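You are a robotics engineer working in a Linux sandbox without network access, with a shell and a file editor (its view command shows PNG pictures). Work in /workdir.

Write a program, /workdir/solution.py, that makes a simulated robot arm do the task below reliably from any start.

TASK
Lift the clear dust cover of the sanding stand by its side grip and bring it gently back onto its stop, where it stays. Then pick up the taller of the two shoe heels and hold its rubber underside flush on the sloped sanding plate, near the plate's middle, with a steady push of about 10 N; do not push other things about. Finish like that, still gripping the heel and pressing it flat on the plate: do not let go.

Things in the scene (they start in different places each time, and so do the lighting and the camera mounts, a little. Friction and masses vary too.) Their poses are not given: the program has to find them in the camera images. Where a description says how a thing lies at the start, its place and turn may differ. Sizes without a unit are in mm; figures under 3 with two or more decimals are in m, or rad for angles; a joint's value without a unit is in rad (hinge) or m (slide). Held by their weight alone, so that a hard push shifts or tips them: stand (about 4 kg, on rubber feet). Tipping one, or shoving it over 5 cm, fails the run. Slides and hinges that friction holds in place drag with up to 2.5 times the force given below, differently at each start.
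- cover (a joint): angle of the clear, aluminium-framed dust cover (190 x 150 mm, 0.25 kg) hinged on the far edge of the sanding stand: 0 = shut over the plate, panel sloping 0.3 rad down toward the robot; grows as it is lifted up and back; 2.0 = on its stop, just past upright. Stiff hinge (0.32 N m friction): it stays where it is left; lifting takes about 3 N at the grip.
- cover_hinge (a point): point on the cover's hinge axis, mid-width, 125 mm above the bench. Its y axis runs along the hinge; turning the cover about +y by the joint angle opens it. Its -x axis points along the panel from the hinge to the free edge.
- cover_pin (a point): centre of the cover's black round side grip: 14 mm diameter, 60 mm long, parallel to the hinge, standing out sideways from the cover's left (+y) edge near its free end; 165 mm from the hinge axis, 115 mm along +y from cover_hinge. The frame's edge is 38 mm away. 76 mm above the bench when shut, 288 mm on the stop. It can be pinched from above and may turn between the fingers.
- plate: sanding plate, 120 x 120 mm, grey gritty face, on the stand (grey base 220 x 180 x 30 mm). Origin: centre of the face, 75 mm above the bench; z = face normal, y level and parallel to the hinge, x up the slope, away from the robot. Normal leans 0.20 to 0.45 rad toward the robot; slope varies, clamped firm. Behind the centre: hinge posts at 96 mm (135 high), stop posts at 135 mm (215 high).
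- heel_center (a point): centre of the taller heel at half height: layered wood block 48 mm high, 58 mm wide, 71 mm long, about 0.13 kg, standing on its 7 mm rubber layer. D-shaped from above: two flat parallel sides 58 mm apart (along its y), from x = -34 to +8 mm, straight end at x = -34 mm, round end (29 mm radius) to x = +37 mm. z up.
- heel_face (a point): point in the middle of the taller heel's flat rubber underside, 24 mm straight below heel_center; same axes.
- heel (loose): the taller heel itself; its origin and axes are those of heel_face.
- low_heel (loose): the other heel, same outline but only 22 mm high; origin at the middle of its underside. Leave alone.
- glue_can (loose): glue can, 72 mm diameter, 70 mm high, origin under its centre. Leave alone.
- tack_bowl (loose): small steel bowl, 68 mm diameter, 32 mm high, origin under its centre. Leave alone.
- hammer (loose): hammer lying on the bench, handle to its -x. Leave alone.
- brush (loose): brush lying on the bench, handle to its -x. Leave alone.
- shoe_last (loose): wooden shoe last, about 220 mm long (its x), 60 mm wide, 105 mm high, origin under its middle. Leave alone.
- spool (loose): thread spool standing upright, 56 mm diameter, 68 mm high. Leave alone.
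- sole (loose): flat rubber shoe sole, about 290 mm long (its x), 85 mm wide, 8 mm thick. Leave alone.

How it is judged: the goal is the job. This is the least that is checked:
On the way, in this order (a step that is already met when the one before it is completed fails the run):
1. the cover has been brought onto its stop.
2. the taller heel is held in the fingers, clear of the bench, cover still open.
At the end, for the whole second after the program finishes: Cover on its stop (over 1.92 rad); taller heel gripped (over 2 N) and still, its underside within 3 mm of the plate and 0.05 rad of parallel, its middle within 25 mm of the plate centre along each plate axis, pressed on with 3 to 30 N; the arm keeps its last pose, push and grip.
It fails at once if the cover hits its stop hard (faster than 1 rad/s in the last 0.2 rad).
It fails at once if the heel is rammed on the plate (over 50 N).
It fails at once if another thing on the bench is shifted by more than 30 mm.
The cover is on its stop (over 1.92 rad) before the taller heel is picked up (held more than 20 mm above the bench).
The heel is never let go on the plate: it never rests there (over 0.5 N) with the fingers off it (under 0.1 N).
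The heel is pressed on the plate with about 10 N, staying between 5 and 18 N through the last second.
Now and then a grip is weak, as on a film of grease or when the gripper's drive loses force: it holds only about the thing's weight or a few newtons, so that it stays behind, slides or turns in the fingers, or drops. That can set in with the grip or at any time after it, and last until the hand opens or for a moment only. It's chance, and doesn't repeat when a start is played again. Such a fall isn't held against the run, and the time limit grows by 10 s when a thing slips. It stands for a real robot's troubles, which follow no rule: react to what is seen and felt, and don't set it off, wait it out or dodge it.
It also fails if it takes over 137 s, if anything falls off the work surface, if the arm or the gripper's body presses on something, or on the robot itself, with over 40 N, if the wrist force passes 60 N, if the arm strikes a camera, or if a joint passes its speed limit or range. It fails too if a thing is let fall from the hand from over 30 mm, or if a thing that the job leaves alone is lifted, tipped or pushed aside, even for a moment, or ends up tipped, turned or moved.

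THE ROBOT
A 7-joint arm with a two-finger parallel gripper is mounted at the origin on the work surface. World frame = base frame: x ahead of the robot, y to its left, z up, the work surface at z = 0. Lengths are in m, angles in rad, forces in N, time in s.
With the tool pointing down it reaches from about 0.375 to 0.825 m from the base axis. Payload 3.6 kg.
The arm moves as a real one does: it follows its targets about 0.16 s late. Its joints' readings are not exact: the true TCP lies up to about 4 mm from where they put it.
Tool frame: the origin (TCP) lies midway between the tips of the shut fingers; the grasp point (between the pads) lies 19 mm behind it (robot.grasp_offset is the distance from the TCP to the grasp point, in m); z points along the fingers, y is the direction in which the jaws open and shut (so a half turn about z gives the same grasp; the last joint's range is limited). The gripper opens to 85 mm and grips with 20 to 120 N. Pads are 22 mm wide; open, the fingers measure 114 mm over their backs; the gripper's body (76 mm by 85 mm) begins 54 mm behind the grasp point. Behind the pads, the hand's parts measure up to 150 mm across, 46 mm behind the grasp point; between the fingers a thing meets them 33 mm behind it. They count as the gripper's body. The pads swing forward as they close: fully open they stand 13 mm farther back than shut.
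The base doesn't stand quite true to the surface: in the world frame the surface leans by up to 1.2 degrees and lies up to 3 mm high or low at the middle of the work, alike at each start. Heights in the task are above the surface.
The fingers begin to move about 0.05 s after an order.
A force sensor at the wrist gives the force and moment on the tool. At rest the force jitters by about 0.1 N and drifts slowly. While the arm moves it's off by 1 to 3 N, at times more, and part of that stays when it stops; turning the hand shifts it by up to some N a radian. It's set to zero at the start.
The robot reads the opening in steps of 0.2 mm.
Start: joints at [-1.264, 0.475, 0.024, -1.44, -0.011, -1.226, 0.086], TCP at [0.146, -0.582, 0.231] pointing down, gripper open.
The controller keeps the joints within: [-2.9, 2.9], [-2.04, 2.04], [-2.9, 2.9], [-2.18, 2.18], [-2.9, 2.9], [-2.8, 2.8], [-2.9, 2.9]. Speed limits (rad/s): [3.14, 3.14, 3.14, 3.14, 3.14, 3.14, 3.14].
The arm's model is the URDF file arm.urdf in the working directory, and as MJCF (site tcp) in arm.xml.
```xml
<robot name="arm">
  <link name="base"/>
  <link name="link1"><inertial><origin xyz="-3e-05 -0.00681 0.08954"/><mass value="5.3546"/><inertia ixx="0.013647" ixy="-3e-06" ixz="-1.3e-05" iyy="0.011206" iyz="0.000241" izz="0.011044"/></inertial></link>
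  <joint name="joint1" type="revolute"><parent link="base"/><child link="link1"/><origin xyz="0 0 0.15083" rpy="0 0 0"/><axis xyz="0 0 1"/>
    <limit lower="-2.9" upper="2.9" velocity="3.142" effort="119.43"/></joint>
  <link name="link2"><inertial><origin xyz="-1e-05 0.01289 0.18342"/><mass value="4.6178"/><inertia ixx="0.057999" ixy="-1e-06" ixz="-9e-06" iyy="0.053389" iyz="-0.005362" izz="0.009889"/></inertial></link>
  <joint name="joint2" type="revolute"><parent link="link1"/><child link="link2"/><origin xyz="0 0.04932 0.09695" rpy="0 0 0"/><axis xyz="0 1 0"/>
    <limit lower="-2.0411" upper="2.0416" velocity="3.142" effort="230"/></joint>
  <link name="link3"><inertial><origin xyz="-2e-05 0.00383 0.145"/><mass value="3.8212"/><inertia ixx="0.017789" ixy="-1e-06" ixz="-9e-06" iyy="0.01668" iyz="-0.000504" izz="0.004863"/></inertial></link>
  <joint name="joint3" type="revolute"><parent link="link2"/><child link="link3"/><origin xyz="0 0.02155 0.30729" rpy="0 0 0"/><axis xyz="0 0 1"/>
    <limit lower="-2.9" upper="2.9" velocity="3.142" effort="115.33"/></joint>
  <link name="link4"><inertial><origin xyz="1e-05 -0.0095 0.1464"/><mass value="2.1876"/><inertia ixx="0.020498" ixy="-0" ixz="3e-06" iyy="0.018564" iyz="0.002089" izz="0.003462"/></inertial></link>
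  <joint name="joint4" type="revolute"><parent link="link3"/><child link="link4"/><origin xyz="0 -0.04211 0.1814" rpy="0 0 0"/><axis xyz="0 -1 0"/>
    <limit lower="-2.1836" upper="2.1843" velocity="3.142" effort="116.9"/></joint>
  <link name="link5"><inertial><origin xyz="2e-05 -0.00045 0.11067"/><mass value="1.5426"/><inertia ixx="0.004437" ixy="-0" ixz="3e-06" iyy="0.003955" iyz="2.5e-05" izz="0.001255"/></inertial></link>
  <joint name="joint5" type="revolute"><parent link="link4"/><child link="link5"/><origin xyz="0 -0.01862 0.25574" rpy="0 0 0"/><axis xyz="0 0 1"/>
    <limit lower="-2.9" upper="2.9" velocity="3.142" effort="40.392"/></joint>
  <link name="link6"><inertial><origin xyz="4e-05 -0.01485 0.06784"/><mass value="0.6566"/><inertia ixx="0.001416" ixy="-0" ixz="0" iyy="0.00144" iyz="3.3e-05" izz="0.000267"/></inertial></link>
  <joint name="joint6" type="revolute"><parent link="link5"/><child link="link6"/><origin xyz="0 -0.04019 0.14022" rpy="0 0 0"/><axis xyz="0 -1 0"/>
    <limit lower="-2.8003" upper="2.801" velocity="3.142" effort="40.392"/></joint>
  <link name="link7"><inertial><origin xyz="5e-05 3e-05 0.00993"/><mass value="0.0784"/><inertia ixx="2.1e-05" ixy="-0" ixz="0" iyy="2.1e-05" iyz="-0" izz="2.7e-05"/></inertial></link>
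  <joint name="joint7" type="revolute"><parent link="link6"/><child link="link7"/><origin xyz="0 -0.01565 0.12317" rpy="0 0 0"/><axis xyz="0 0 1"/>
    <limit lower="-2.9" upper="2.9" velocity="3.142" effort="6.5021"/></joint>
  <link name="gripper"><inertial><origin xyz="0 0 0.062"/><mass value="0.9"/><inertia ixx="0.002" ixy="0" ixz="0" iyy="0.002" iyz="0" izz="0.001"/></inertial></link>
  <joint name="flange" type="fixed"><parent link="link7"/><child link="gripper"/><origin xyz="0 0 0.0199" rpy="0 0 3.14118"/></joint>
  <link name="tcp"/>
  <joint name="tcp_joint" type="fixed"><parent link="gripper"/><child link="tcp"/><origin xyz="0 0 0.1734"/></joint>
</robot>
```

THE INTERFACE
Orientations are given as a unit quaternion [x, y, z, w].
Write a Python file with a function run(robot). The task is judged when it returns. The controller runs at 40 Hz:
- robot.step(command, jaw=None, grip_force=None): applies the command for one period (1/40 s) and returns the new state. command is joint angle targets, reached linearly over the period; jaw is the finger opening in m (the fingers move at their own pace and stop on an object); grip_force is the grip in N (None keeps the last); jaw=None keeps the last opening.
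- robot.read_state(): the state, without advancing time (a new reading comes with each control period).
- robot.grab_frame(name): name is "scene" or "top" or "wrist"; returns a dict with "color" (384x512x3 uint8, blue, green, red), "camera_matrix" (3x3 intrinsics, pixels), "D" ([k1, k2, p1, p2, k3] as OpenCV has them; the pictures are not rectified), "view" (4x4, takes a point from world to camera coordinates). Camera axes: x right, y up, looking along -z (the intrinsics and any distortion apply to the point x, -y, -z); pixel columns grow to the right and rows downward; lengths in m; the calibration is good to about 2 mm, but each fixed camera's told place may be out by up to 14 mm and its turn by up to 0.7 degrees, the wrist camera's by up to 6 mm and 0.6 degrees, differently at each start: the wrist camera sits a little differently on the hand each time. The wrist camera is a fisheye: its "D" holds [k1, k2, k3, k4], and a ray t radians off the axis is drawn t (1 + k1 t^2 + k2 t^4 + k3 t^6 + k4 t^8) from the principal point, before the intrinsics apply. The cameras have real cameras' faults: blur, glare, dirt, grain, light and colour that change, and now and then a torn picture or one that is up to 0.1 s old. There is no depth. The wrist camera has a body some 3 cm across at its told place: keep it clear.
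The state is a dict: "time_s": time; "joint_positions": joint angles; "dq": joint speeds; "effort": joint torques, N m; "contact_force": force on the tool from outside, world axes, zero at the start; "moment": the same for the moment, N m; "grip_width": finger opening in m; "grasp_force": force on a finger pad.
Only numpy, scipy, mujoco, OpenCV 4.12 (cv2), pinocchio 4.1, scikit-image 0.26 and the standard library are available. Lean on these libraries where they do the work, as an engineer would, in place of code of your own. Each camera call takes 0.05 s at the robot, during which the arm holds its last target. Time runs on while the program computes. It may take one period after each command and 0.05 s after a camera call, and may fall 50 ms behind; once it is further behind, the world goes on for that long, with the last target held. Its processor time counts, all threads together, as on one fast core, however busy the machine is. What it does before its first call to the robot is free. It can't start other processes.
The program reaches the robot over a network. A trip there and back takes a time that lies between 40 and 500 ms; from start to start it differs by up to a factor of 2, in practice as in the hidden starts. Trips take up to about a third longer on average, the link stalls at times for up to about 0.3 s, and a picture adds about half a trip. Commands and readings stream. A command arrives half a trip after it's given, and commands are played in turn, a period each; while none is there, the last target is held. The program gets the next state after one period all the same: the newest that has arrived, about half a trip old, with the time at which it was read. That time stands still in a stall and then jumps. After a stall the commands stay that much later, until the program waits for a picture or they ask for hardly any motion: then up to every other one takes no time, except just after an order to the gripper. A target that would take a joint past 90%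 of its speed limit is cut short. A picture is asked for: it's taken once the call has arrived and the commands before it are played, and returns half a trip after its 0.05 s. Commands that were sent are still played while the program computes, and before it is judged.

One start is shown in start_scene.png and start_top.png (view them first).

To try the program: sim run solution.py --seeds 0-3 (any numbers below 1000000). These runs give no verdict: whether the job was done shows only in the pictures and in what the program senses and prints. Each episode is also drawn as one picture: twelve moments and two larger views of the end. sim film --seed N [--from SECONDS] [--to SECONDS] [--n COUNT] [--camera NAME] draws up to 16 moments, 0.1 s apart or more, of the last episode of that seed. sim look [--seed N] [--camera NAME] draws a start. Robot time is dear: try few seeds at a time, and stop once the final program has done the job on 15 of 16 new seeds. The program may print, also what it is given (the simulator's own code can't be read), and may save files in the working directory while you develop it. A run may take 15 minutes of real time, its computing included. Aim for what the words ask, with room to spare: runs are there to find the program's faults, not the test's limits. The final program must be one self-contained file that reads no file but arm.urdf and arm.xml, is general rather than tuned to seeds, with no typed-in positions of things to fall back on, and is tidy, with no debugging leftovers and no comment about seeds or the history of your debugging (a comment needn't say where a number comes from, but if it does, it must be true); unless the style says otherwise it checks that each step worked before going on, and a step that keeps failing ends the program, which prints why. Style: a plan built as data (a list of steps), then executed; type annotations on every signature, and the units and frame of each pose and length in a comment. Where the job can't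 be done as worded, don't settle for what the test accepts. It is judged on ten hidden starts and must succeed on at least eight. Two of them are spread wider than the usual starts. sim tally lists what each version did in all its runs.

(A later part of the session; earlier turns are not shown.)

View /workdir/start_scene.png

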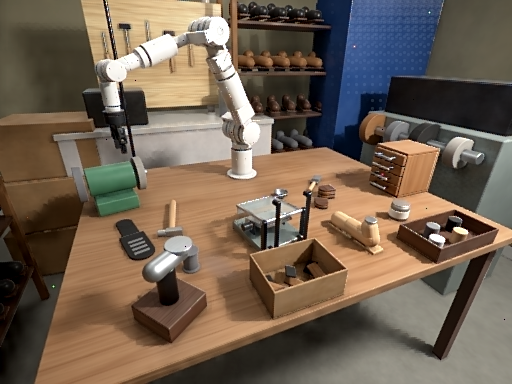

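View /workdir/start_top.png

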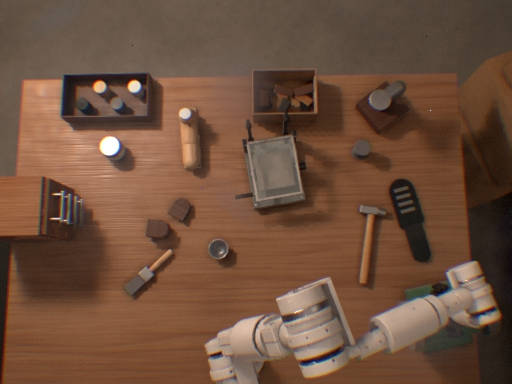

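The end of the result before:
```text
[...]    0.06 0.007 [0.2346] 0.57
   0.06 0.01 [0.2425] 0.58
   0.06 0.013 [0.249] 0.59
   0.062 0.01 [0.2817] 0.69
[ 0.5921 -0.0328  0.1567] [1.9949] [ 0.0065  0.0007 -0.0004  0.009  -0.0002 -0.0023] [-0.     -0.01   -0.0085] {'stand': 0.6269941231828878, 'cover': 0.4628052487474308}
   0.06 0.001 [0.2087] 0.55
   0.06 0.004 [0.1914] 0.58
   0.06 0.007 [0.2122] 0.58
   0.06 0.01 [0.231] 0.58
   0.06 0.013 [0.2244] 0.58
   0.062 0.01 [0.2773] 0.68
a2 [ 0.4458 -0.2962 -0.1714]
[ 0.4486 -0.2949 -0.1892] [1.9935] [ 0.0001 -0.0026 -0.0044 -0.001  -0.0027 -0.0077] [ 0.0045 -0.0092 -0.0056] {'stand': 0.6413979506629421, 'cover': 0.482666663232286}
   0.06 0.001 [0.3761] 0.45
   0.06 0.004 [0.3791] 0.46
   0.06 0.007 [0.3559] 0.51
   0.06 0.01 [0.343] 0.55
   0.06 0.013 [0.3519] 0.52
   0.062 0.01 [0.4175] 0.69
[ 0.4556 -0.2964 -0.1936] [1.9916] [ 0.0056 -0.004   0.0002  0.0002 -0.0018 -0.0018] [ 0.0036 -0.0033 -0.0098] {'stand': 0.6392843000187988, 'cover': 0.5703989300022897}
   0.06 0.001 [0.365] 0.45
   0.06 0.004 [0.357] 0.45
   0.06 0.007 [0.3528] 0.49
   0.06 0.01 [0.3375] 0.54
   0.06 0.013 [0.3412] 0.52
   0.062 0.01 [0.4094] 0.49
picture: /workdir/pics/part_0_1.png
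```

```bash
cd /workdir && sed -i 's/for w,th in (.*/for w,th in ((.062,.007),(.062,.010),(.062,.013),(.063,.007),(.063,.010),(.063,.013),(.064,.01),(.065,.01)):/; s/for free in .*/for free in (["stand","cover"],):/' dev/t2.py; python3 dev/t2.py; python3 - <<'E'
import cv2,numpy as np
im=cv2.imread('/workdir/pics/part_0_1.png'); print(im.shape)
E
```

View /workdir/pics/part_0_1.png

```text
b1 [ 0.5906 -0.0342  0.1682]
[ 0.5901 -0.032   0.1595] [1.9833] [ 0.0055 -0.0053 -0.0011 -0.0034 -0.0003  0.0032] [-0.0021 -0.0078 -0.003 ] {'cover': 0.4413622201872695, 'stand': 0.6224827077910158}
   0.062 0.007 [0.2902] 0.68
   0.062 0.01 [0.284] 0.68
   0.062 0.013 [0.313] 0.65
   0.063 0.007 [0.3027] 0.53
   0.063 0.01 [0.3537] 0.53
   0.063 0.013 [0.3779] 0.52
   0.064 0.01 [0.4279] 0.46
   0.065 0.01 [0.4779] 0.41
a1 [ 0.5905 -0.0343  0.1675]
[ 0.5912 -0.0318  0.1506] [1.9898] [ 0.0061 -0.005  -0.0014 -0.0031 -0.0016  0.0045] [-0.0015 -0.0075 -0.0033] {'cover': 0.39872982785588323, 'stand': 0.6213407436237557}
   0.062 0.007 [0.2884] 0.69
   0.062 0.01 [0.2817] 0.69
   0.062 0.013 [0.3108] 0.65
   0.063 0.007 [0.2885] 0.53
   0.063 0.01 [0.3542] 0.53
   0.063 0.013 [0.3842] 0.53
   0.064 0.01 [0.4319] 0.46
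   0.065 0.01 [0.4784] 0.41
a2 [ 0.4458 -0.2962 -0.1714]
[ 0.4486 -0.2949 -0.1892] [1.9935] [ 0.0001 -0.0026 -0.0044 -0.001  -0.0027 -0.0077] [ 0.0045 -0.0092 -0.0056] {'cover': 0.482666663232286, 'stand': 0.6413979506629421}
   0.062 0.007 [0.3986] 0.7
   0.062 0.01 [0.4175] 0.69
   0.062 0.013 [0.4463] 0.69
   0.063 0.007 [0.4759] 0.56
   0.063 0.01 [0.4869] 0.56
   0.063 0.013 [0.4897] 0.56
   0.064 0.01 [0.5413] 0.41
   0.065 0.01 [0.578] 0.33
(450, 1200, 3)
```

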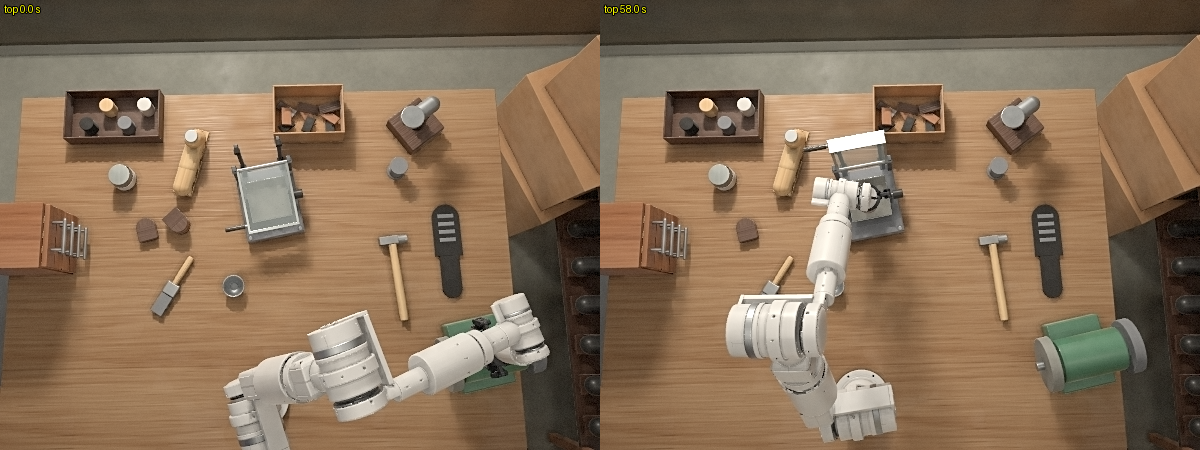

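```bash
cd /workdir && python3 - <<'E'
s=open('/workdir/src/a_head.py').read()
s=s.replace("from dataclasses import dataclass, field\n","from dataclasses import dataclass, field, replace\nfrom itertools import pairwise, product\nfrom operator import itemgetter\n")
s=s.replace("HINGE = np.array([0.090, 0.0, 0.125])    # m, stand frame","HINGE = np.array([0.090, 0.0, 0.125])    # m, stand frame: the axis runs along the posts' front faces")
s=s.replace('''TALL, LOW = 0.048, 0.022                 # m, heights of the two heels
''','''TALL, LOW = 0.048, 0.022                 # m, heights of the two heels
HEEL_GRASP = np.array([-0.007, 0.0, 0.035])   # m, heel frame: high on the flat sides, to spare the neighbours
''')
s=s.replace('''def heading(''','''def between(start: Array, end: Array, share: float) -> Array:
    """The pose `share` (0 to 1) of the straight way from `start` to `end`."""
    result = pose(turn=share * turn_between(start, end)) @ start
    result[:3, 3] = start[:3, 3] + share * (end[:3, 3] - start[:3, 3])
    return result


def raised(frame: Array, height: float) -> Array:
    """The pose moved straight up to at least `height` (m, parent's z)."""
    return pose((0, 0, max(0.0, height - frame[2, 3]))) @ frame


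def heading(''')
open('/workdir/src/a_head.py','w').write(s)

s=open('/workdir/src/b_vision.py').read()
s=s.replace('''def heel_solids(height: float) -> list[Solid]:
    """A heel of the given height (m): its silhouette and the outline of its top."""
    return [Solid("heel", heel_slab(0, height), dark=True),
            Solid("heel", heel_slab(height - 1e-4, height), hides=False)]''','''def heel_solids(height: float, body: str = "heel") -> list[Solid]:
    """A heel of the given height (m): its silhouette and the outline of its top."""
    return [Solid(body, heel_slab(0, height), dark=body == "heel"),
            Solid(body, heel_slab(height - 1e-4, height), hides=False)]''')
s=s.replace('''                Solid("cover", rod(PIN, 1, 0.060, PIN_DIAMETER), dark=True)]''','''                Solid("cover", box((-0.191, -0.076, -0.036), (-0.187, 0.076, 0.0)), tracked=False),   # front lip
                Solid("cover", rod(PIN, 1, 0.060, PIN_DIAMETER), dark=True)]''')
s=s.replace('''[Solid("plate", box((-0.060, -0.060, -0.001), (0.060, 0.060, 0.0)))]''','''[Solid("slab", box((-0.062, -0.062, -0.008), (0.062, 0.062, 0.0)))]''')
s=s.replace('''    "heel": (0.05, 0.05, 0.5),              # m, m, rad: x, y and yaw in the world
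''','''    "bloom": (0.02,),                       # share by which glare makes the plate's slab look larger
    "heel": (0.05, 0.05, 0.5),              # m, m, rad: x, y and yaw in the world
    "held": (0.01, 0.003, 0.01, 0.2),       # m, m, m, rad: the held heel's shift and its turn about the jaws' axis
''')
s=s.replace('''for name, spread in SPREADS.items()})
''','''for name, spread in SPREADS.items()})
    carried: Array = field(default_factory=pose)   # world pose that the held heel would have without slip
''')
s=s.replace('''        return Scene({**self.values, **{name: np.array(value, float, ndmin=1) for name, value in values.items()}})''','''        """A copy with other values for some unknowns."""
        new = {name: np.array(value, float, ndmin=1) for name, value in values.items()}
        return replace(self, values=self.values | new)''')
a=s.index('        stand = self.on_bench(*self.values["stand"])'); b=s.index("    def camera(")
s=s[:a]+'''        stand = self.on_bench(*self.values["stand"])
        plate = stand @ pose((0, 0, PLATE_HEIGHT), (0, -self.values["slope"][0], 0))
        size = 1 + self.values["bloom"][0]
        *shift, turn = self.values["held"]
        return {"stand": stand,
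                "cover": stand @ pose(HINGE, (0, self.values["cover"][0] - SHUT_SLOPE, 0)),
                "plate": plate,
                "slab": plate @ np.diag([size, size, 1, 1]),
                "heel": self.on_bench(*self.values["heel"]),
                "held": self.carried @ pose(HEEL_GRASP + shift, (0, turn, 0)) @ pose(-HEEL_GRASP)}

'''+s[b:]
s=s.replace("key=lambda entry: entry[1]","key=itemgetter(1)")
s=s.replace('''        scale = weight * 4 / reach
        system = np.vstack([rates * scale[:, None], np.eye(len(x))])
        known = np.r_[(rates @ origin - here) * scale, np.zeros(len(x))]
        x = least_squares(lambda y: system @ y - known, x, lambda y: system.copy(), loss="cauchy", max_nfev=12).x
''','''        scale = weight * 4 / reach
        x = robust_solution(np.vstack([rates * scale[:, None], np.eye(len(x))]),
                            np.r_[(rates @ origin - here) * scale, np.zeros(len(x))], x)
''')
s=s.replace('''def refine(''','''def robust_solution(system: Array, known: Array, start: Array) -> Array:
    """Solve `system` @ x = `known` from `start`, discounting rows that miss by much more than 1."""
    def residuals(x: Array) -> Array:
        return system @ x - known

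    def jacobian(_: Array) -> Array:
        return system.copy()

    return least_squares(residuals, start, jacobian, loss="cauchy", max_nfev=12).x


def refine(''')
open('/workdir/src/b_vision.py','w').write(s)

s=open('/workdir/src/c_find.py').read()
s=s.replace("key=lambda fit: fit[1]","key=itemgetter(1)")
import re
s=re.sub(r"    print\(\[\(views.*\n","",s)
s+='''def fit_cover(scene: Scene, pictures: Sequence[Picture], angles: Iterable[float]) -> Scene:
    """The scene with the one of the cover's `angles` (rad) that the pictures support best."""
    return search([scene.changed(cover=angle) for angle in angles], pictures, COVER_SOLIDS, "stand", NO_SHIFT)[0]


def fit_stand(rough: Scene, pictures: Sequence[Picture]) -> tuple[Scene, float]:
    """The stand, its cover's angle, the bench and the camera's mount, from a rough pose; and their support (0 to 1)."""
    solids, free = FRAME_SOLIDS + COVER_SOLIDS, ("mount", "bench", "stand", "cover")
    guesses = [rough.changed(stand=rough.values["stand"] + (0, 0, turn)) for turn in np.arange(-0.12, 0.13, 0.04)]
    scene, _ = search(guesses, pictures, solids, "stand", shift_grid(0.045, 0.003))
    for reaches in ((10, 7, 5), (5, 3, 3)):
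        scene, support = refine(fit_cover(scene, pictures, np.arange(0, 1.5, 0.035)), pictures, solids, free, reaches)
    return scene, min(support.values())


def fit_held(scene: Scene, picture: Picture, carried: Array) -> tuple[Scene, float]:
    """How the heel lies in the fingers, against the world pose `carried`; and the fit's support (0 to 1)."""
    picture.last_row = 320
    solids, scene = heel_solids(TALL, "held"), replace(scene, carried=carried)
    fits = []
    for turns in ((0.0,), np.arange(-0.7, -0.05, 0.1), np.arange(0.1, 0.75, 0.1)):
        guesses = [scene.changed(held=(x, 0, z, turn))
                   for x, z, turn in product((-0.003, 0, 0.003), np.arange(-0.021, 0.0121, 0.003), turns)]
        found, _ = search(guesses, [picture], solids, "heel", NO_SHIFT)
        found, support = refine(found, [picture], solids, ["held"], (10, 6, 3))
        fits.append((found, support["held"]))
    return max(fits, key=itemgetter(1))


'''
open('/workdir/src/c_find.py','w').write(s)
s=open('/workdir/src/b_vision.py').read()
s=s.replace('''def search(''','''NO_SHIFT = np.zeros((1, 2))


def search(''')
open('/workdir/src/b_vision.py','w').write(s)

s=open('/workdir/src/d_arm.py').read()
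a=s.index("    def swing("); b=s.index("    def open(")
s=s[:a]+'''    def swing(self, end: Array) -> None:
        """Move through free space to the joint angles `end` (rad), straight in joint space."""
        start = self.joints
        travel = (np.abs(end - start) / JOINT_SPEEDS).max()
        for share in eased(max(1.875 * travel, 1.9 * np.sqrt(travel), 0.3)):
            self.send(start + share * (end - start))

    def glide(self, tool: Array, speed: float = 0.25) -> None:
        """Move to a tool pose in a straight line, at `speed` (m/s) at most."""
        start = self.target
        length, turn = np.linalg.norm(tool[:3, 3] - start[:3, 3]), np.linalg.norm(turn_between(start, tool))
        if length > 1e-4 or turn > 1e-3:
            for share in eased(max(1.875 * length / speed, 1.4 * turn, 0.6)):
                self.track(between(start, tool, share))

'''+s[b:]
open('/workdir/src/d_arm.py','w').write(s)
E
rm src/e_job.py; cat > src/e_job.py <<'E'
# ---------------------------------------------------------------- moving about the stand

CAMERA = np.array([0.0855, -0.025, -0.143])   # m, tool frame: nominal place of the wrist camera
SIGHT = np.array([-0.184, 0.0, 0.983])        # tool frame: line of sight through the middle of the view past the hand
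CRUISE_HEIGHT = 0.35                          # m, world z of the TCP that clears the open cover and the clutter
# Balls that enclose the camera, the fingers, the gripper's body and the wrist: x, y, z (tool frame) and radius, m.
HAND = np.array([(*CAMERA, 0.024), (0, 0.042, -0.025, 0.018), (0, -0.042, -0.025, 0.018), (0, 0.05, -0.065, 0.028),
                 (0, -0.05, -0.065, 0.028), (0, 0, -0.10, 0.05), (0, 0, -0.14, 0.05), (0, 0, -0.18, 0.05),
                 (0, 0, -0.22, 0.05), (0, 0, -0.27, 0.06), (0, 0, -0.32, 0.075)])
HAND_AND_HEEL = np.vstack([HAND, (0, 0, -0.008, 0.05)])


@dataclass
class Job:
    """What the steps share."""
    arm: Arm
    grasp_offset: float                           # m from the TCP back to the grasp point
    scene: Scene = field(default_factory=Scene)
    top: Picture | None = None
    pictures: list[Picture] = field(default_factory=list)   # the latest wrist pictures of the thing being located
    areas: list[Array] = field(default_factory=list)        # m, world x, y: where to look for the heel, in turn
    rivals: list[Scene] = field(default_factory=list)       # candidates for the taller heel not yet looked at closely
    idle: Array = field(default_factory=lambda: np.zeros(6))   # N, N m, world: the wrist sensor without contact
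    hold: Array = field(default_factory=pose)     # tool pose in the heel frame
    spin: float = 0.0                             # rad, the heel's turn about the plate's normal when pressed
    seated: Array = field(default_factory=lambda: np.zeros(4))   # the "held" values seen when the jaws had just shut
    trail: list[Array] = field(default_factory=list)        # tool poses passed since the heel was gripped


@dataclass(frozen=True)
class Viewpoint:
    """Where to put the wrist camera, relative to the frame of the thing looked at."""
    yaw: float        # rad, direction of the tool's x axis
    lean: float       # rad, how far the hand leans over toward its camera's side (negative: the other way)
    distance: float   # m from the camera to the thing


def clearance(scene: Scene, tools: Sequence[Array], balls: Array = HAND) -> float:
    """Least gap (m) between the stand with its cover and the `balls`, over the tool poses; never too large."""
    poses = scene.poses()
    centres = np.array([apply(tool, balls[:, :3]) for tool in tools])
    return min(float(((apply(np.linalg.inv(poses[solid.body]), centres) @ solid.faces[:, :3].T
                       + solid.faces[:, 3]).max(axis=-1) - balls[:, 3]).min())
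               for solid in FRAME_SOLIDS + COVER_SOLIDS)


def travel(job: Job, tool: Array) -> None:
    """Take the empty hand to a tool pose: directly if that clears the stand, else over the top."""
    arm = job.arm
    end = arm.kinematics.solve(tool)
    if end is not None and clearance(job.scene, [arm.kinematics.forward(joints)
                                                 for joints in np.linspace(arm.joints, end, 25)]) > 0.02:
        arm.swing(end)
        return
    above = arm.kinematics.solve(raised(tool, CRUISE_HEIGHT))
    if above is None:
        raise StepFailed("the way there is out of reach")
    arm.glide(raised(arm.target, CRUISE_HEIGHT))
    arm.swing(above)
    arm.glide(tool)


def look(job: Job, frame: Array, view: Viewpoint) -> Picture:
    """Picture of the origin of `frame`, with as much of the view's lean as reach and the stand allow."""
    for share, farther in product((1.0, 0.75, 0.5, 0.25, 0.0, -0.25, 1.5), (0.0, 0.04, 0.08)):
        tool = (frame @ pose(turn=(0, 0, view.yaw)) @ pose(turn=(0, share * view.lean, 0))
                @ pointing_down((0, 0, 0), 0) @ pose(-CAMERA - (view.distance + farther) * SIGHT))
        if clearance(job.scene, [tool]) > 0.025 and job.arm.kinematics.solve(tool) is not None:
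            travel(job, tool)
            return job.arm.picture()
    raise StepFailed("no viewpoint within reach")


def over_stand(job: Job, point: Vector) -> Array:
    """World pose with the stand's axes and its origin at `point` (m, stand frame)."""
    return job.scene.poses()["stand"] @ pose(point)


# ---------------------------------------------------------------- steps: the cover

PIN_GRIP = 20.0       # N, light enough for the side grip to turn between the pads
PIN_OPENING = 0.045   # m


def survey_bench(job: Job) -> None:
    """Find the stand roughly in the top picture, and the areas where the heels may be."""
    job.top = job.arm.picture("top")
    job.scene, score = spot_stand(job.scene, job.top)
    print('  top', job.scene.values['stand'], score)
    if score < 0.4:
        raise StepFailed(f"the stand is not recognised from above (score {score:.2f})")
    job.areas = heel_areas(job.scene, job.top)


def locate_stand(job: Job) -> None:
    """Measure the stand and its cover from three sides."""
    job.arm.glide(raised(job.arm.target, CRUISE_HEIGHT - 0.03), 0.3)
    centre = over_stand(job, (0.015, 0.015, 0.11))
    views = Viewpoint(-1.3, 0.3, 0.42), Viewpoint(0.0, -0.3, 0.42), Viewpoint(np.pi / 2, 0.4, 0.42)
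    scene, support = fit_stand(job.scene, [look(job, centre, view) for view in views])
    print('  stand', {k: scene.values[k] for k in ('mount', 'bench', 'stand', 'cover')}, support)
    if support < 0.3:
        raise StepFailed(f"the stand's outline does not fit the pictures (support {support:.2f})")
    job.scene = scene


def pin_hold(job: Job, angle: float, lean: float, slack: float = 0.0) -> Array:
    """Tool pose that pinches the side grip from above with the cover at `angle` (rad).

    `lean` (rad) tips the hand away from the robot; `slack` (m) moves it away from the hinge."""
    poses = job.scene.changed(cover=angle).poses()
    hold = poses["stand"] @ pose(turn=(0, lean, 0)) @ pointing_down((0, 0, 0), np.pi / 2)
    hold[:3, 3] = apply(poses["cover"], PIN + (-slack, 0.003, 0))
    return hold @ pose((0, 0, job.grasp_offset))


def reachable_lean(job: Job, angle: float) -> float:
    """The least lean (rad) with which the arm comfortably reaches the side grip with the cover at `angle` (rad)."""
    for lean in (0.0, 0.1, -0.1, 0.2, -0.2, 0.3, -0.3):
        hold = pin_hold(job, angle, lean)
        if all(job.arm.kinematics.solve(hold @ pose((0, 0, -back)), margin=0.08) is not None for back in (0, 0.07)):
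            return lean
    raise StepFailed("the side grip is out of reach")


def grip_pin(job: Job) -> None:
    """Pinch the cover's side grip."""
    arm, angle = job.arm, job.scene.values["cover"][0]
    hold = pin_hold(job, angle, reachable_lean(job, angle))
    arm.send(arm.joints, jaw=PIN_OPENING, grip_force=PIN_GRIP)
    travel(job, hold @ pose((0, 0, -0.07)))
    arm.glide(hold, 0.1)
    arm.settle()
    job.idle = arm.wrench(4)
    width = arm.close(PIN_GRIP)
    print('  pin width', width, arm.state['grasp_force'], arm.wrench(3)[:3] - job.idle[:3])
    if abs(width - PIN_DIAMETER) > 0.004:
        raise StepFailed(f"the side grip is not between the fingers (opening {1e3 * width:.0f} mm)")


def swing_cover(job: Job) -> None:
    """Carry the side grip round the hinge, then creep on until the stop is felt."""
    arm, start = job.arm, job.scene.values["cover"][0]
    leans = reachable_lean(job, start), reachable_lean(job, STOP_ANGLE)
    to_hinge = np.linalg.inv(over_stand(job, HINGE))
    give = 0.0   # m away from the hinge, yielded to the radial force

    def advance(goal: float) -> tuple[float, float]:
        """One period toward the angle `goal` (rad); the angle (rad) the hand has reached, and the drag (N) there."""
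        nonlocal give
        grip = apply(to_hinge @ arm.tool(), (0, 0, -job.grasp_offset))
        now = np.arctan2(grip[2], -grip[0]) + SHUT_SLOPE
        job.scene = job.scene.changed(cover=now)
        if not -0.005 < arm.state["grip_width"] - PIN_DIAMETER < 0.01:
            raise StepFailed("the side grip slipped in the fingers")
        inward, _, along = (arm.wrench(4) - job.idle)[:3] @ job.scene.poses()["cover"][:3, :3]
        give = np.clip(give - 2e-4 * PERIOD * (inward - np.clip(inward, -3, 3)), -0.005, 0.005)
        # The turning grip rolls toward the fingertips, which near upright means a wider arc for the hand.
        rolled = 0.0065 * (np.clip(goal, 0.8, 1.8) - np.clip(start, 0.8, 1.8))
        arm.track(pin_hold(job, goal, np.interp(goal, (start, STOP_ANGLE), leans), give + rolled))
        return now, -along

    angle = max(start, STOP_ANGLE - 0.03)
    for share in eased(1.5 + 2.8 * (angle - start)):
        advance(start + share * (angle - start))
    drags = []
    for _ in range(round(7 / PERIOD)):
        reached, drag = advance(angle)
        if reached > max(STOP_ANGLE - 0.12, start + 0.01):
            drags.append(drag)
        if reached > STOP_ANGLE + 0.04 or (len(drags) > 12 and drag > np.median(drags) + 2.5):
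            break
        # The target never runs far ahead of the readings, however late they come.
        angle = max(angle, min(angle + 0.04 * PERIOD, reached + 0.016))
    print('  stop at', reached, drag, np.median(drags), give)
    for share in eased(0.3):
        advance(angle + share * (reached - 0.003 - angle))


def release_pin(job: Job) -> None:
    """Let go of the side grip and draw the hand up clear of it."""
    job.arm.open(PIN_OPENING)
    job.arm.glide(job.arm.target @ pose((0, 0, -0.07)))


def check_cover(job: Job) -> None:
    """Measure the cover's angle from the side; it must be on its stop."""
    job.arm.glide(raised(job.arm.target, CRUISE_HEIGHT))
    job.pictures = [look(job, over_stand(job, (0.01, 0, 0.14)), Viewpoint(np.pi / 2 + 0.2, 0.55, 0.46))]
    scene, _ = refine(job.scene, job.pictures, FRAME_SOLIDS + COVER_SOLIDS, ["stand"], (6, 4))
    scene = fit_cover(scene, job.pictures, np.arange(0, STOP_ANGLE + 0.01, 0.02))
    job.scene, support = refine(scene, job.pictures, FRAME_SOLIDS + COVER_SOLIDS, ("stand", "cover"), (5, 3))
    angle = job.scene.values["cover"][0]
    print('  cover', job.scene.values['stand'], angle, support)
    if angle < STOP_ANGLE - 0.05:
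        raise StepFailed(f"the cover stands at {angle:.2f} rad, short of its stop")
    job.scene = job.scene.changed(cover=STOP_ANGLE)


def measure_plate(job: Job) -> None:
    """Measure the plate's slope from the side and from the front. The press corrects what error is left."""
    job.arm.send(job.arm.joints, jaw=HEEL_OPENING)
    pictures = job.pictures + [look(job, over_stand(job, (0, 0, 0.1)), Viewpoint(0.3, -0.45, 0.44))]
    solids = FRAME_SOLIDS + COVER_SOLIDS + PLATE_SOLIDS
    scene, _ = refine(job.scene, pictures, FRAME_SOLIDS + COVER_SOLIDS, ["stand"], (5, 3))
    fits = [refine(scene.changed(slope=slope), pictures, PLATE_SOLIDS, ("slope", "bloom"), (4, 3))
            for slope in np.linspace(*SLOPE_RANGE, 4)]
    scene, support = max(((fit, support["slab"]) for fit, support in fits), key=itemgetter(1))
    print('  plate', scene.values['stand'], [(f.values['slope'], f.values['bloom'], round(s['slab'], 2)) for f, s in fits])
    slope = scene.values["slope"][0] if support > 0.25 else np.mean(SLOPE_RANGE)
    job.scene = scene.changed(slope=np.clip(slope, *SLOPE_RANGE))


# ---------------------------------------------------------------- steps: fetching the heel

HEEL_OPENING = 0.072   # m
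HEEL_GRIP = 60.0       # N
HARD_GRIP = 120.0      # N, once the heel has slipped
CARRY_HEIGHT = 0.14    # m, world z of the TCP: the heel just clears the shoe last
HOVER = 0.13           # m back along the fingers from the grasp, for the close look


def find_heel(job: Job) -> None:
    """Survey the next likely area from two sides and rank what may be the taller heel."""
    if not job.areas:
        raise StepFailed("nothing like a heel in the top picture")
    area = job.areas[0]
    job.areas = job.areas[1:] + [area]
    centre = pose((*area, 0.03), (0, 0, np.arctan2(area[1], area[0]) / 2))
    job.pictures = [look(job, centre, view) for view in (Viewpoint(0, -0.55, 0.5), Viewpoint(0, 0.1, 0.48))]
    rated = []
    for guess in heel_guesses(job.scene, job.pictures, area):
        scene, tall = fit_heel(guess, job.pictures, TALL, 0.008)
        _, low = fit_heel(guess, job.pictures, LOW, 0.024)
        print('  cand', scene.values['heel'], round(tall, 2), round(low, 2))
        if tall > 0.25 and tall > low - 0.08:
            rated.append((scene, 2 * tall - low))
    job.rivals = [scene for scene, _ in sorted(rated, key=itemgetter(1), reverse=True)]
    if not job.rivals:
        raise StepFailed("no heel of the taller one's height in this area")


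def press_pose(job: Job, hold: Array, spin: float, gap: float = 0.0, tilt: float = 0.0) -> Array:
    """Tool pose with the heel `gap` (m) off the plate's middle, turned by `spin` and off the slope by `tilt` (rad)."""
    return job.scene.poses()["plate"] @ pose((0, 0, gap), (0, tilt, 0)) @ pose(turn=(0, 0, spin)) @ hold


def can_press(job: Job, hold: Array, spin: float) -> bool:
    """Whether the arm reaches the plate with this hold and spin, clear of the cover, with room to correct the tilt."""
    tools = [press_pose(job, hold, spin, gap, tilt) for gap, tilt in ((0, -0.06), (0, 0.06), (0.03, 0), (0.06, 0))]
    return (clearance(job.scene, tools) > 0.006
            and all(job.arm.kinematics.solve(tool, margin=0.03) is not None for tool in tools))


def choose_hold(job: Job) -> None:
    """Choose how to grip the heel's flat sides so that both the pick and the press are in reach and clear."""
    poses = job.scene.poses()
    toward = poses["stand"][:2, 3] - poses["heel"][:2, 3]
    # The camera's side of the hand best faces the stand, the one tall thing whose shape is known.
    off_course = abs(wrap(heading(poses["heel"]) - 0.7 * np.arctan2(toward[1], toward[0])))
    flips = (0.0, np.pi) if off_course < np.pi / 2 else (np.pi, 0.0)
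    for pitch, flip in product((0.0, 0.08, -0.08, 0.16, -0.16, 0.24, -0.24, 0.32), flips):
        hold = (pose(HEEL_GRASP, (0, 0, flip)) @ pose(turn=(0, pitch, 0)) @ pointing_down((0, 0, 0), 0)
                @ pose((0, 0, job.grasp_offset)))
        grasp = poses["heel"] @ hold
        tools = [between(grasp, end, share) for share in (0, 0.25, 0.5, 0.75, 1)
                 for end in (grasp @ pose((0, 0, -HOVER)), raised(grasp, CARRY_HEIGHT))]
        if clearance(job.scene, tools) < 0.01 or any(job.arm.kinematics.solve(tools[i]) is None for i in (0, -2, -1)):
            continue
        for spin in (flip, flip + 0.5, flip - 0.5):
            if can_press(job, hold, spin):
                job.hold, job.spin = hold, spin
                print('  hold', pitch, flip, spin - flip)
                return
    raise StepFailed("no grip on the heel reaches both the bench and the plate")


def aim_at_heel(job: Job) -> None:
    """Hover over the candidates in turn until a close picture confirms the taller heel and gives its exact pose."""
    while job.rivals:
        job.scene = job.scene.changed(heel=job.rivals.pop(0).values["heel"])
        choose_hold(job)
        travel(job, job.scene.poses()["heel"] @ job.hold @ pose((0, 0, -HOVER)))
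        close = [job.arm.picture()]
        scene, tall = fit_heel(job.scene, job.pictures + close, TALL, 0.01)
        _, low = fit_heel(job.scene, job.pictures + close, LOW, 0.024)
        fine, support = refine(scene, close, heel_solids(TALL), ["heel"], (5, 3))
        print('  close', scene.values['heel'], round(tall, 2), round(low, 2), fine.values['heel'], support)
        if tall > low and support["heel"] > 0.25:
            turned = abs(wrap(fine.values["heel"][2] - job.scene.values["heel"][2]))
            job.scene = fine
            if turned > 0.3:
                choose_hold(job)
                travel(job, job.scene.poses()["heel"] @ job.hold @ pose((0, 0, -HOVER)))
            return
        job.arm.glide(raised(job.arm.target, CRUISE_HEIGHT))
    raise StepFailed("seen from close by, none of the candidates is the taller heel")


def see_heel_in_hand(job: Job) -> Scene | None:
    """A fit of how the heel lies in the fingers, or None if the picture doesn't show that."""
    picture = job.arm.picture()
    scene, support = fit_held(job.scene, picture, job.arm.target @ np.linalg.inv(job.hold))
    print('  held', scene.values['held'], round(support, 2), job.arm.state['grasp_force'])
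    return scene if support > 0.3 else None


def heel_slip(job: Job) -> Array:
    """The heel's pose now in its own frame as it was gripped; identity if it has not slipped to speak of."""
    seen = see_heel_in_hand(job)
    if seen is None:
        return pose()
    change = seen.values["held"] - job.seated
    if np.linalg.norm(change[:3]) < 0.003 and abs(change[3]) < 0.07:
        return pose()
    return replace(seen, carried=pose()).changed(held=change).poses()["held"]


def heel_in_fingers(arm: Arm) -> bool:
    return abs(arm.state["grip_width"] - HEEL_WIDTH) < 0.004


def check_grip(arm: Arm) -> None:
    """Raise if the readings show the heel lost or the grip gone weak."""
    if not heel_in_fingers(arm):
        raise StepFailed(f"the heel is not in the fingers (opening {1e3 * arm.state['grip_width']:.0f} mm)")
    if max(state["grasp_force"] for state in arm.readings[-8:]) < 0.3 * HEEL_GRIP:
        raise StepFailed("the grip on the heel has gone weak")


def grip_heel(job: Job) -> None:
    """Lower the hand round the heel, shut it, and note how the heel looks in the fingers."""
    arm = job.arm
    grasp = job.scene.poses()["heel"] @ job.hold
    job.trail = [grasp]
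    arm.glide(grasp @ pose((0, 0, -0.045)))
    arm.glide(grasp, 0.08)
    arm.settle()
    before = arm.wrench(4)
    width = arm.close(HEEL_GRIP)
    print('  heel width', width, arm.state['grasp_force'], arm.wrench(3)[:3] - before[:3])
    check_grip(arm)
    seen = see_heel_in_hand(job)
    job.seated = seen.values["held"] if seen else np.zeros(4)


def lift_heel(job: Job) -> None:
    """Lift the heel just clear of the bench and see that it came along."""
    job.arm.glide(pose((0, 0, 0.025)) @ job.trail[0], 0.06)
    if not np.allclose(heel_slip(job), pose()):
        raise StepFailed("the heel slipped in the fingers as it was lifted")


def carry_heel(job: Job) -> None:
    """Carry the heel low, round the open cover, to above the plate; allow for any slip on the way."""
    arm = job.arm
    start, end = raised(job.trail[0], CARRY_HEIGHT), press_pose(job, job.hold, job.spin, gap=0.06)
    side = np.sign(apply(np.linalg.inv(job.scene.poses()["stand"]), start[:3, 3])[1])
    routes = [[start, end]]
    for x, y, share in product((-0.04, -0.08, -0.13), (0.17, 0.24), (1.0, 0.5, 0.0)):
        via = between(start, end, share)
        via[:3, 3] = over_stand(job, (x, side * y, CARRY_HEIGHT))[:3, 3]
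        routes.append([start, via, end])
    needed = min(0.02, clearance(job.scene, [start, end], HAND_AND_HEEL) - 0.002)
    route = next((route for route in routes if passable(job, route, needed)), None)
    if route is None:
        raise StepFailed("no clear way from the heel to the plate")
    print('  route', len(route), needed)
    for tool in route:
        arm.glide(tool)
        job.trail.append(tool)
    arm.glide(press_pose(job, job.hold, job.spin, gap=0.035))
    slip = heel_slip(job)
    if not np.allclose(slip, pose()):
        hold = np.linalg.inv(slip) @ job.hold
        arm.send(arm.joints, grip_force=HARD_GRIP)
        if apply(slip, HEEL_GRASP)[2] < HEEL_GRASP[2] - 0.012 or not can_press(job, hold, job.spin):
            raise StepFailed("the heel has slipped too far in the fingers")
        job.seated = job.scene.values["held"] if False else job.seated
        job.pressing = hold
        arm.glide(press_pose(job, hold, job.spin, gap=0.025))
        arm.settle()
    else:
        job.pressing = job.hold
    job.idle = arm.wrench(6)


def passable(job: Job, route: Sequence[Array], gap: float) -> bool:
    """Whether straight moves through the tool poses stay in reach and `gap` (m) clear of the stand."""
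    tools = [between(start, end, share) for start, end in pairwise(route) for share in np.linspace(0, 1, 16)]
    if clearance(job.scene, tools, HAND_AND_HEEL) < gap:
        return False
    joints = job.arm.joints
    for tool in tools:
        joints = job.arm.kinematics.follow(tool, joints, rounds=12)
        if joints is None:
            return False
    return True


def start_over(job: Job) -> None:
    """After a failed hold: set the heel back where it stood if it is still in the hand, else note where it fell."""
    arm = job.arm
    lost_at = arm.tool()[:2, 3]
    if heel_in_fingers(arm):
        arm.send(arm.joints, grip_force=HARD_GRIP)
        for tool in job.trail[:0:-1]:
            arm.glide(tool)
            lost_at = arm.tool()[:2, 3] if heel_in_fingers(arm) else lost_at
    if heel_in_fingers(arm):
        arm.glide(pose((0, 0, 0.025)) @ job.trail[0], 0.15)
        sunk = -apply(heel_slip(job), heel_slab(0, TALL))[:, 2].min()
        arm.glide(pose((0, 0, max(sunk, 0) + 0.002)) @ job.trail[0], 0.05)
        arm.settle()
    elif len(job.trail) > 2:
        arm.glide(job.trail[-1])
    arm.open(HEEL_OPENING + 0.004)
    arm.glide(raised(arm.target, CARRY_HEIGHT))
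    arm.send(arm.joints, jaw=HEEL_OPENING)
    job.areas.insert(0, lost_at)
    job.rivals, job.pictures = [job.scene], []


# ---------------------------------------------------------------- steps: the press

PUSH = 10.0              # N
SENSOR = (0, 0, -0.19)   # m, tool frame: the point about which the wrist sensor gives the moment
STIFFNESS = 15e3         # N/m, roughly, from the arm's target to the plate
MAX_LEAD = 0.0012        # m that the target may run ahead of the readings in contact
TILT_LEAD = 0.4          # rad that the target may lead by, per m that the pressure lies off the heel's middle


def feel(job: Job, periods: int = 3) -> tuple[Array, float, Array]:
    """The heel's world pose by the readings, the push on it (N), and the centre of pressure (m, heel frame)."""
    tool = job.arm.tool()
    heel = tool @ np.linalg.inv(job.pressing)
    force, moment = np.split(job.arm.wrench(periods) - job.idle, 2)
    moment = (moment + np.cross(apply(tool, SENSOR) - heel[:3, 3], force)) @ heel[:3, :3]
    push = float(force @ heel[:3, 2])
    return heel, push, np.clip(np.array([-moment[1], moment[0], 0]) / max(push, 1), -0.034, 0.034)


def touch_plate(job: Job) -> None:
    """Lower the heel until the plate is felt, with the target only just ahead of the readings."""
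    arm, gap = job.arm, 0.008
    arm.glide(press_pose(job, job.pressing, job.spin, gap), 0.05)
    arm.settle(0.002)
    arm.wait(0.2)
    if feel(job)[1] < 3:
        job.idle = arm.wrench(8)
    to_plate = np.linalg.inv(job.scene.poses()["plate"])
    while gap > -0.012:
        heel, push, _ = feel(job)
        if push > 1.5:
            print('  touch', (to_plate @ heel)[2, 3])
            return
        height = (to_plate @ heel)[2, 3]
        gap = min(gap, max(gap - 0.006 * PERIOD, height - MAX_LEAD - 0.2 * max(height - 0.003, 0)))
        arm.track(press_pose(job, job.pressing, job.spin, gap))
    raise StepFailed("the plate is not felt where it was seen")


def press_flush(job: Job) -> None:
    """Tip the heel about its contact until the pressure is central, set the push, and see it stay with the arm still."""
    arm = job.arm
    goal = arm.target @ np.linalg.inv(job.pressing)   # the heel's world pose as ordered
    first = feel(job)[0]
    pushes: list[float] = []
    extra = 0.0    # m of lead, built up while friction keeps the joints from following
    calm = 0       # periods for which nothing has needed correcting
    for i in range(round(25 / PERIOD)):
        heel, push, centre = feel(job)
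        pushes.append(push)
        ahead = np.linalg.inv(heel) @ goal
        sunk = -apply(np.linalg.inv(first) @ heel, heel_slab(0, 0))[:, 2].max()
        if i % 12 == 0: print('   %.2f F %.1f cop %s lead %.2f extra %.2f tilt %s sunk %.1f' % (arm.state['time_s'], push, (centre[:2] * 1e3).round(), -apply(ahead, centre)[2] * 1e3, extra * 1e3, turn_between(pose(), np.linalg.inv(first) @ heel)[:2].round(3), sunk * 1e3))
        if sunk > 0.004:
            raise StepFailed("the heel slides in the fingers under the push")
        slack = 2.0 if calm else 1.0
        lacking = PUSH - push
        flush = push > 3 and np.abs(centre).max() < 0.009 * slack
        steady = abs(lacking) < 1.2 * slack
        calm = calm + 1 if flush and steady else 0
        if calm * PERIOD > 2.0:
            print(f"The heel is flush on the plate and pressed on with {push:.1f} N.", centre)
            return
        turn, depth = np.zeros(3), 0.0
        if push > 3 and not flush:
            turn[:2] = 0.15 * (TILT_LEAD * np.array([centre[1], -centre[0]]) - turn_between(pose(), ahead)[:2])
        if steady or lacking * extra < 0:
            extra = 0.0
        if not steady:
            if len(pushes) > 32 and (push - pushes[-32]) * np.sign(lacking) < 1:
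                extra += PERIOD * np.clip(1.5e-4 * lacking, -6e-4, 6e-4)
            depth = 0.2 * (np.clip(lacking / STIFFNESS + extra, -1.5 * MAX_LEAD, MAX_LEAD) + apply(ahead, centre)[2])
        goal = goal @ pose(centre - (0, 0, depth), turn) @ pose(-centre)
        arm.track(goal @ job.pressing)
    raise StepFailed("the push does not settle")


# ---------------------------------------------------------------- the plan

@dataclass(frozen=True)
class Step:
    """One entry of the plan. Each action checks its own outcome and raises StepFailed."""
    action: Callable[[Job], None]
    resume: Callable[[Job], None] | None = None      # the step to go on from after a failure; None: this one
    recover: Callable[[Job], None] | None = None     # done first, after a failure
    watch: Callable[[Arm], None] | None = None       # checked in every control period of the step
    tries: int = 3                                   # failures after which the program gives up


PLAN = [
    Step(survey_bench),
    Step(locate_stand),
    Step(grip_pin, resume=release_pin),
    Step(swing_cover, resume=release_pin, tries=4),
    Step(release_pin),
    Step(check_cover, resume=grip_pin, tries=5),
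    Step(measure_plate),
    Step(find_heel, tries=4),
    Step(aim_at_heel, resume=find_heel, tries=4),
    Step(grip_heel, resume=aim_at_heel, recover=start_over),
    Step(lift_heel, resume=aim_at_heel, recover=start_over, watch=check_grip, tries=4),
    Step(carry_heel, resume=aim_at_heel, recover=start_over, watch=check_grip),
    Step(touch_plate, resume=aim_at_heel, recover=start_over, watch=check_grip),
    Step(press_flush, resume=aim_at_heel, recover=start_over, watch=check_grip),
]


def run(robot: Any) -> None:
    """Execute the plan; a step that keeps failing ends the program."""
    job = Job(Arm(robot), robot.grasp_offset)
    actions = [step.action for step in PLAN]
    failures = [0] * len(PLAN)
    index = 0
    while index < len(PLAN):
        step = PLAN[index]
        print(f"{job.arm.state['time_s']:5.1f} s  {step.action.__name__}")
        job.arm.watch = step.watch
        try:
            step.action(job)
            index += 1
            continue
        except StepFailed as failure:
            print(f"         failed: {failure}")
        job.arm.watch = None
        failures[index] += 1
        try:
            if step.recover:
                step.recover(job)
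        except StepFailed as failure:
            print(f"Giving up: could not recover, because {failure}.")
            return
        if failures[index] >= step.tries:
            print(f"Giving up: {step.action.__name__} failed {failures[index]} times.")
            return
        index = actions.index(step.resume or step.action)
E
python3 - <<'E'
s=open('/workdir/src/d_arm.py').read()
s=s.replace('''    def mean(self, key: str, periods: int) -> Array:
        """Mean of a reading over the last `periods`."""
        return np.mean([state[key] for state in self.readings[-periods:]], axis=0)
''','''    def wrench(self, periods: int) -> Array:
        """Force (N) and moment (N m) on the tool, world axes, averaged over the last `periods`."""
        return np.mean([np.r_[state["contact_force"], state["moment"]] for state in self.readings[-periods:]], axis=0)
''')
s=s.replace("self.watch: Callable[[], None] | None = None   ","self.watch: Callable[[Arm], None] | None = None").replace("self.watch()","self.watch(self)")
open('/workdir/src/d_arm.py','w').write(s)
E
cat src/*.py > solution.py
cat > dev/t.py <<'E'
from calib import *
fr,L=pickle.load(open('dev/rec/b1.pkl','rb')); K=Kinematics()
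seat,hold,n=pickle.load(open(__import__('glob').glob('dev/rec/seat_*')[0],'rb'))
P=[Picture(f,True) for f in fr[1:]]
s,q=fit_stand(spot_stand(Scene(),Picture(fr[0],False))[0],P[:3]); print(s.values,q); ims=[]
for i in (8,9):
    t=time.time(); h,q=fit_held(s,P[i],K.forward(L[fr[i+1]['i']-1][0])@np.linalg.inv(hold)); print(h.values['held'],q,time.time()-t)
    ims.append(draw(h,P[i],heel_solids(TALL,'held'),3,(700,700)))
s=s.changed(cover=2.,slope=.29); lip=[Solid('cover',COVER_SOLIDS[1].corners)]
P[4].last_row=330
ims.append(draw(s,P[4],lip+COVER_SOLIDS,3,(700,700)))
sheet(ims,3,1,'dev/m.png')
E
python3 dev/t.py
```

View /workdir/dev/m.png

```text
{'mount': array([ 0.0052, -0.005 , -0.0006, -0.0022,  0.0002,  0.0013]), 'bench': array([-0.0026, -0.0084, -0.0041]), 'stand': array([ 0.5909, -0.0341,  0.1704]), 'cover': array([0.1408]), 'slope': array([0.]), 'bloom': array([0.]), 'heel': array([0., 0., 0.]), 'held': array([0., 0., 0., 0.])} 0.5508217464774258
[-0.0003  0.0002  0.0098 -0.4985] 0.6391621989624038 0.33521008491516113
[ 0.0007 -0.0001  0.0013 -0.0395] 0.6446439999210061 0.3664066791534424
```

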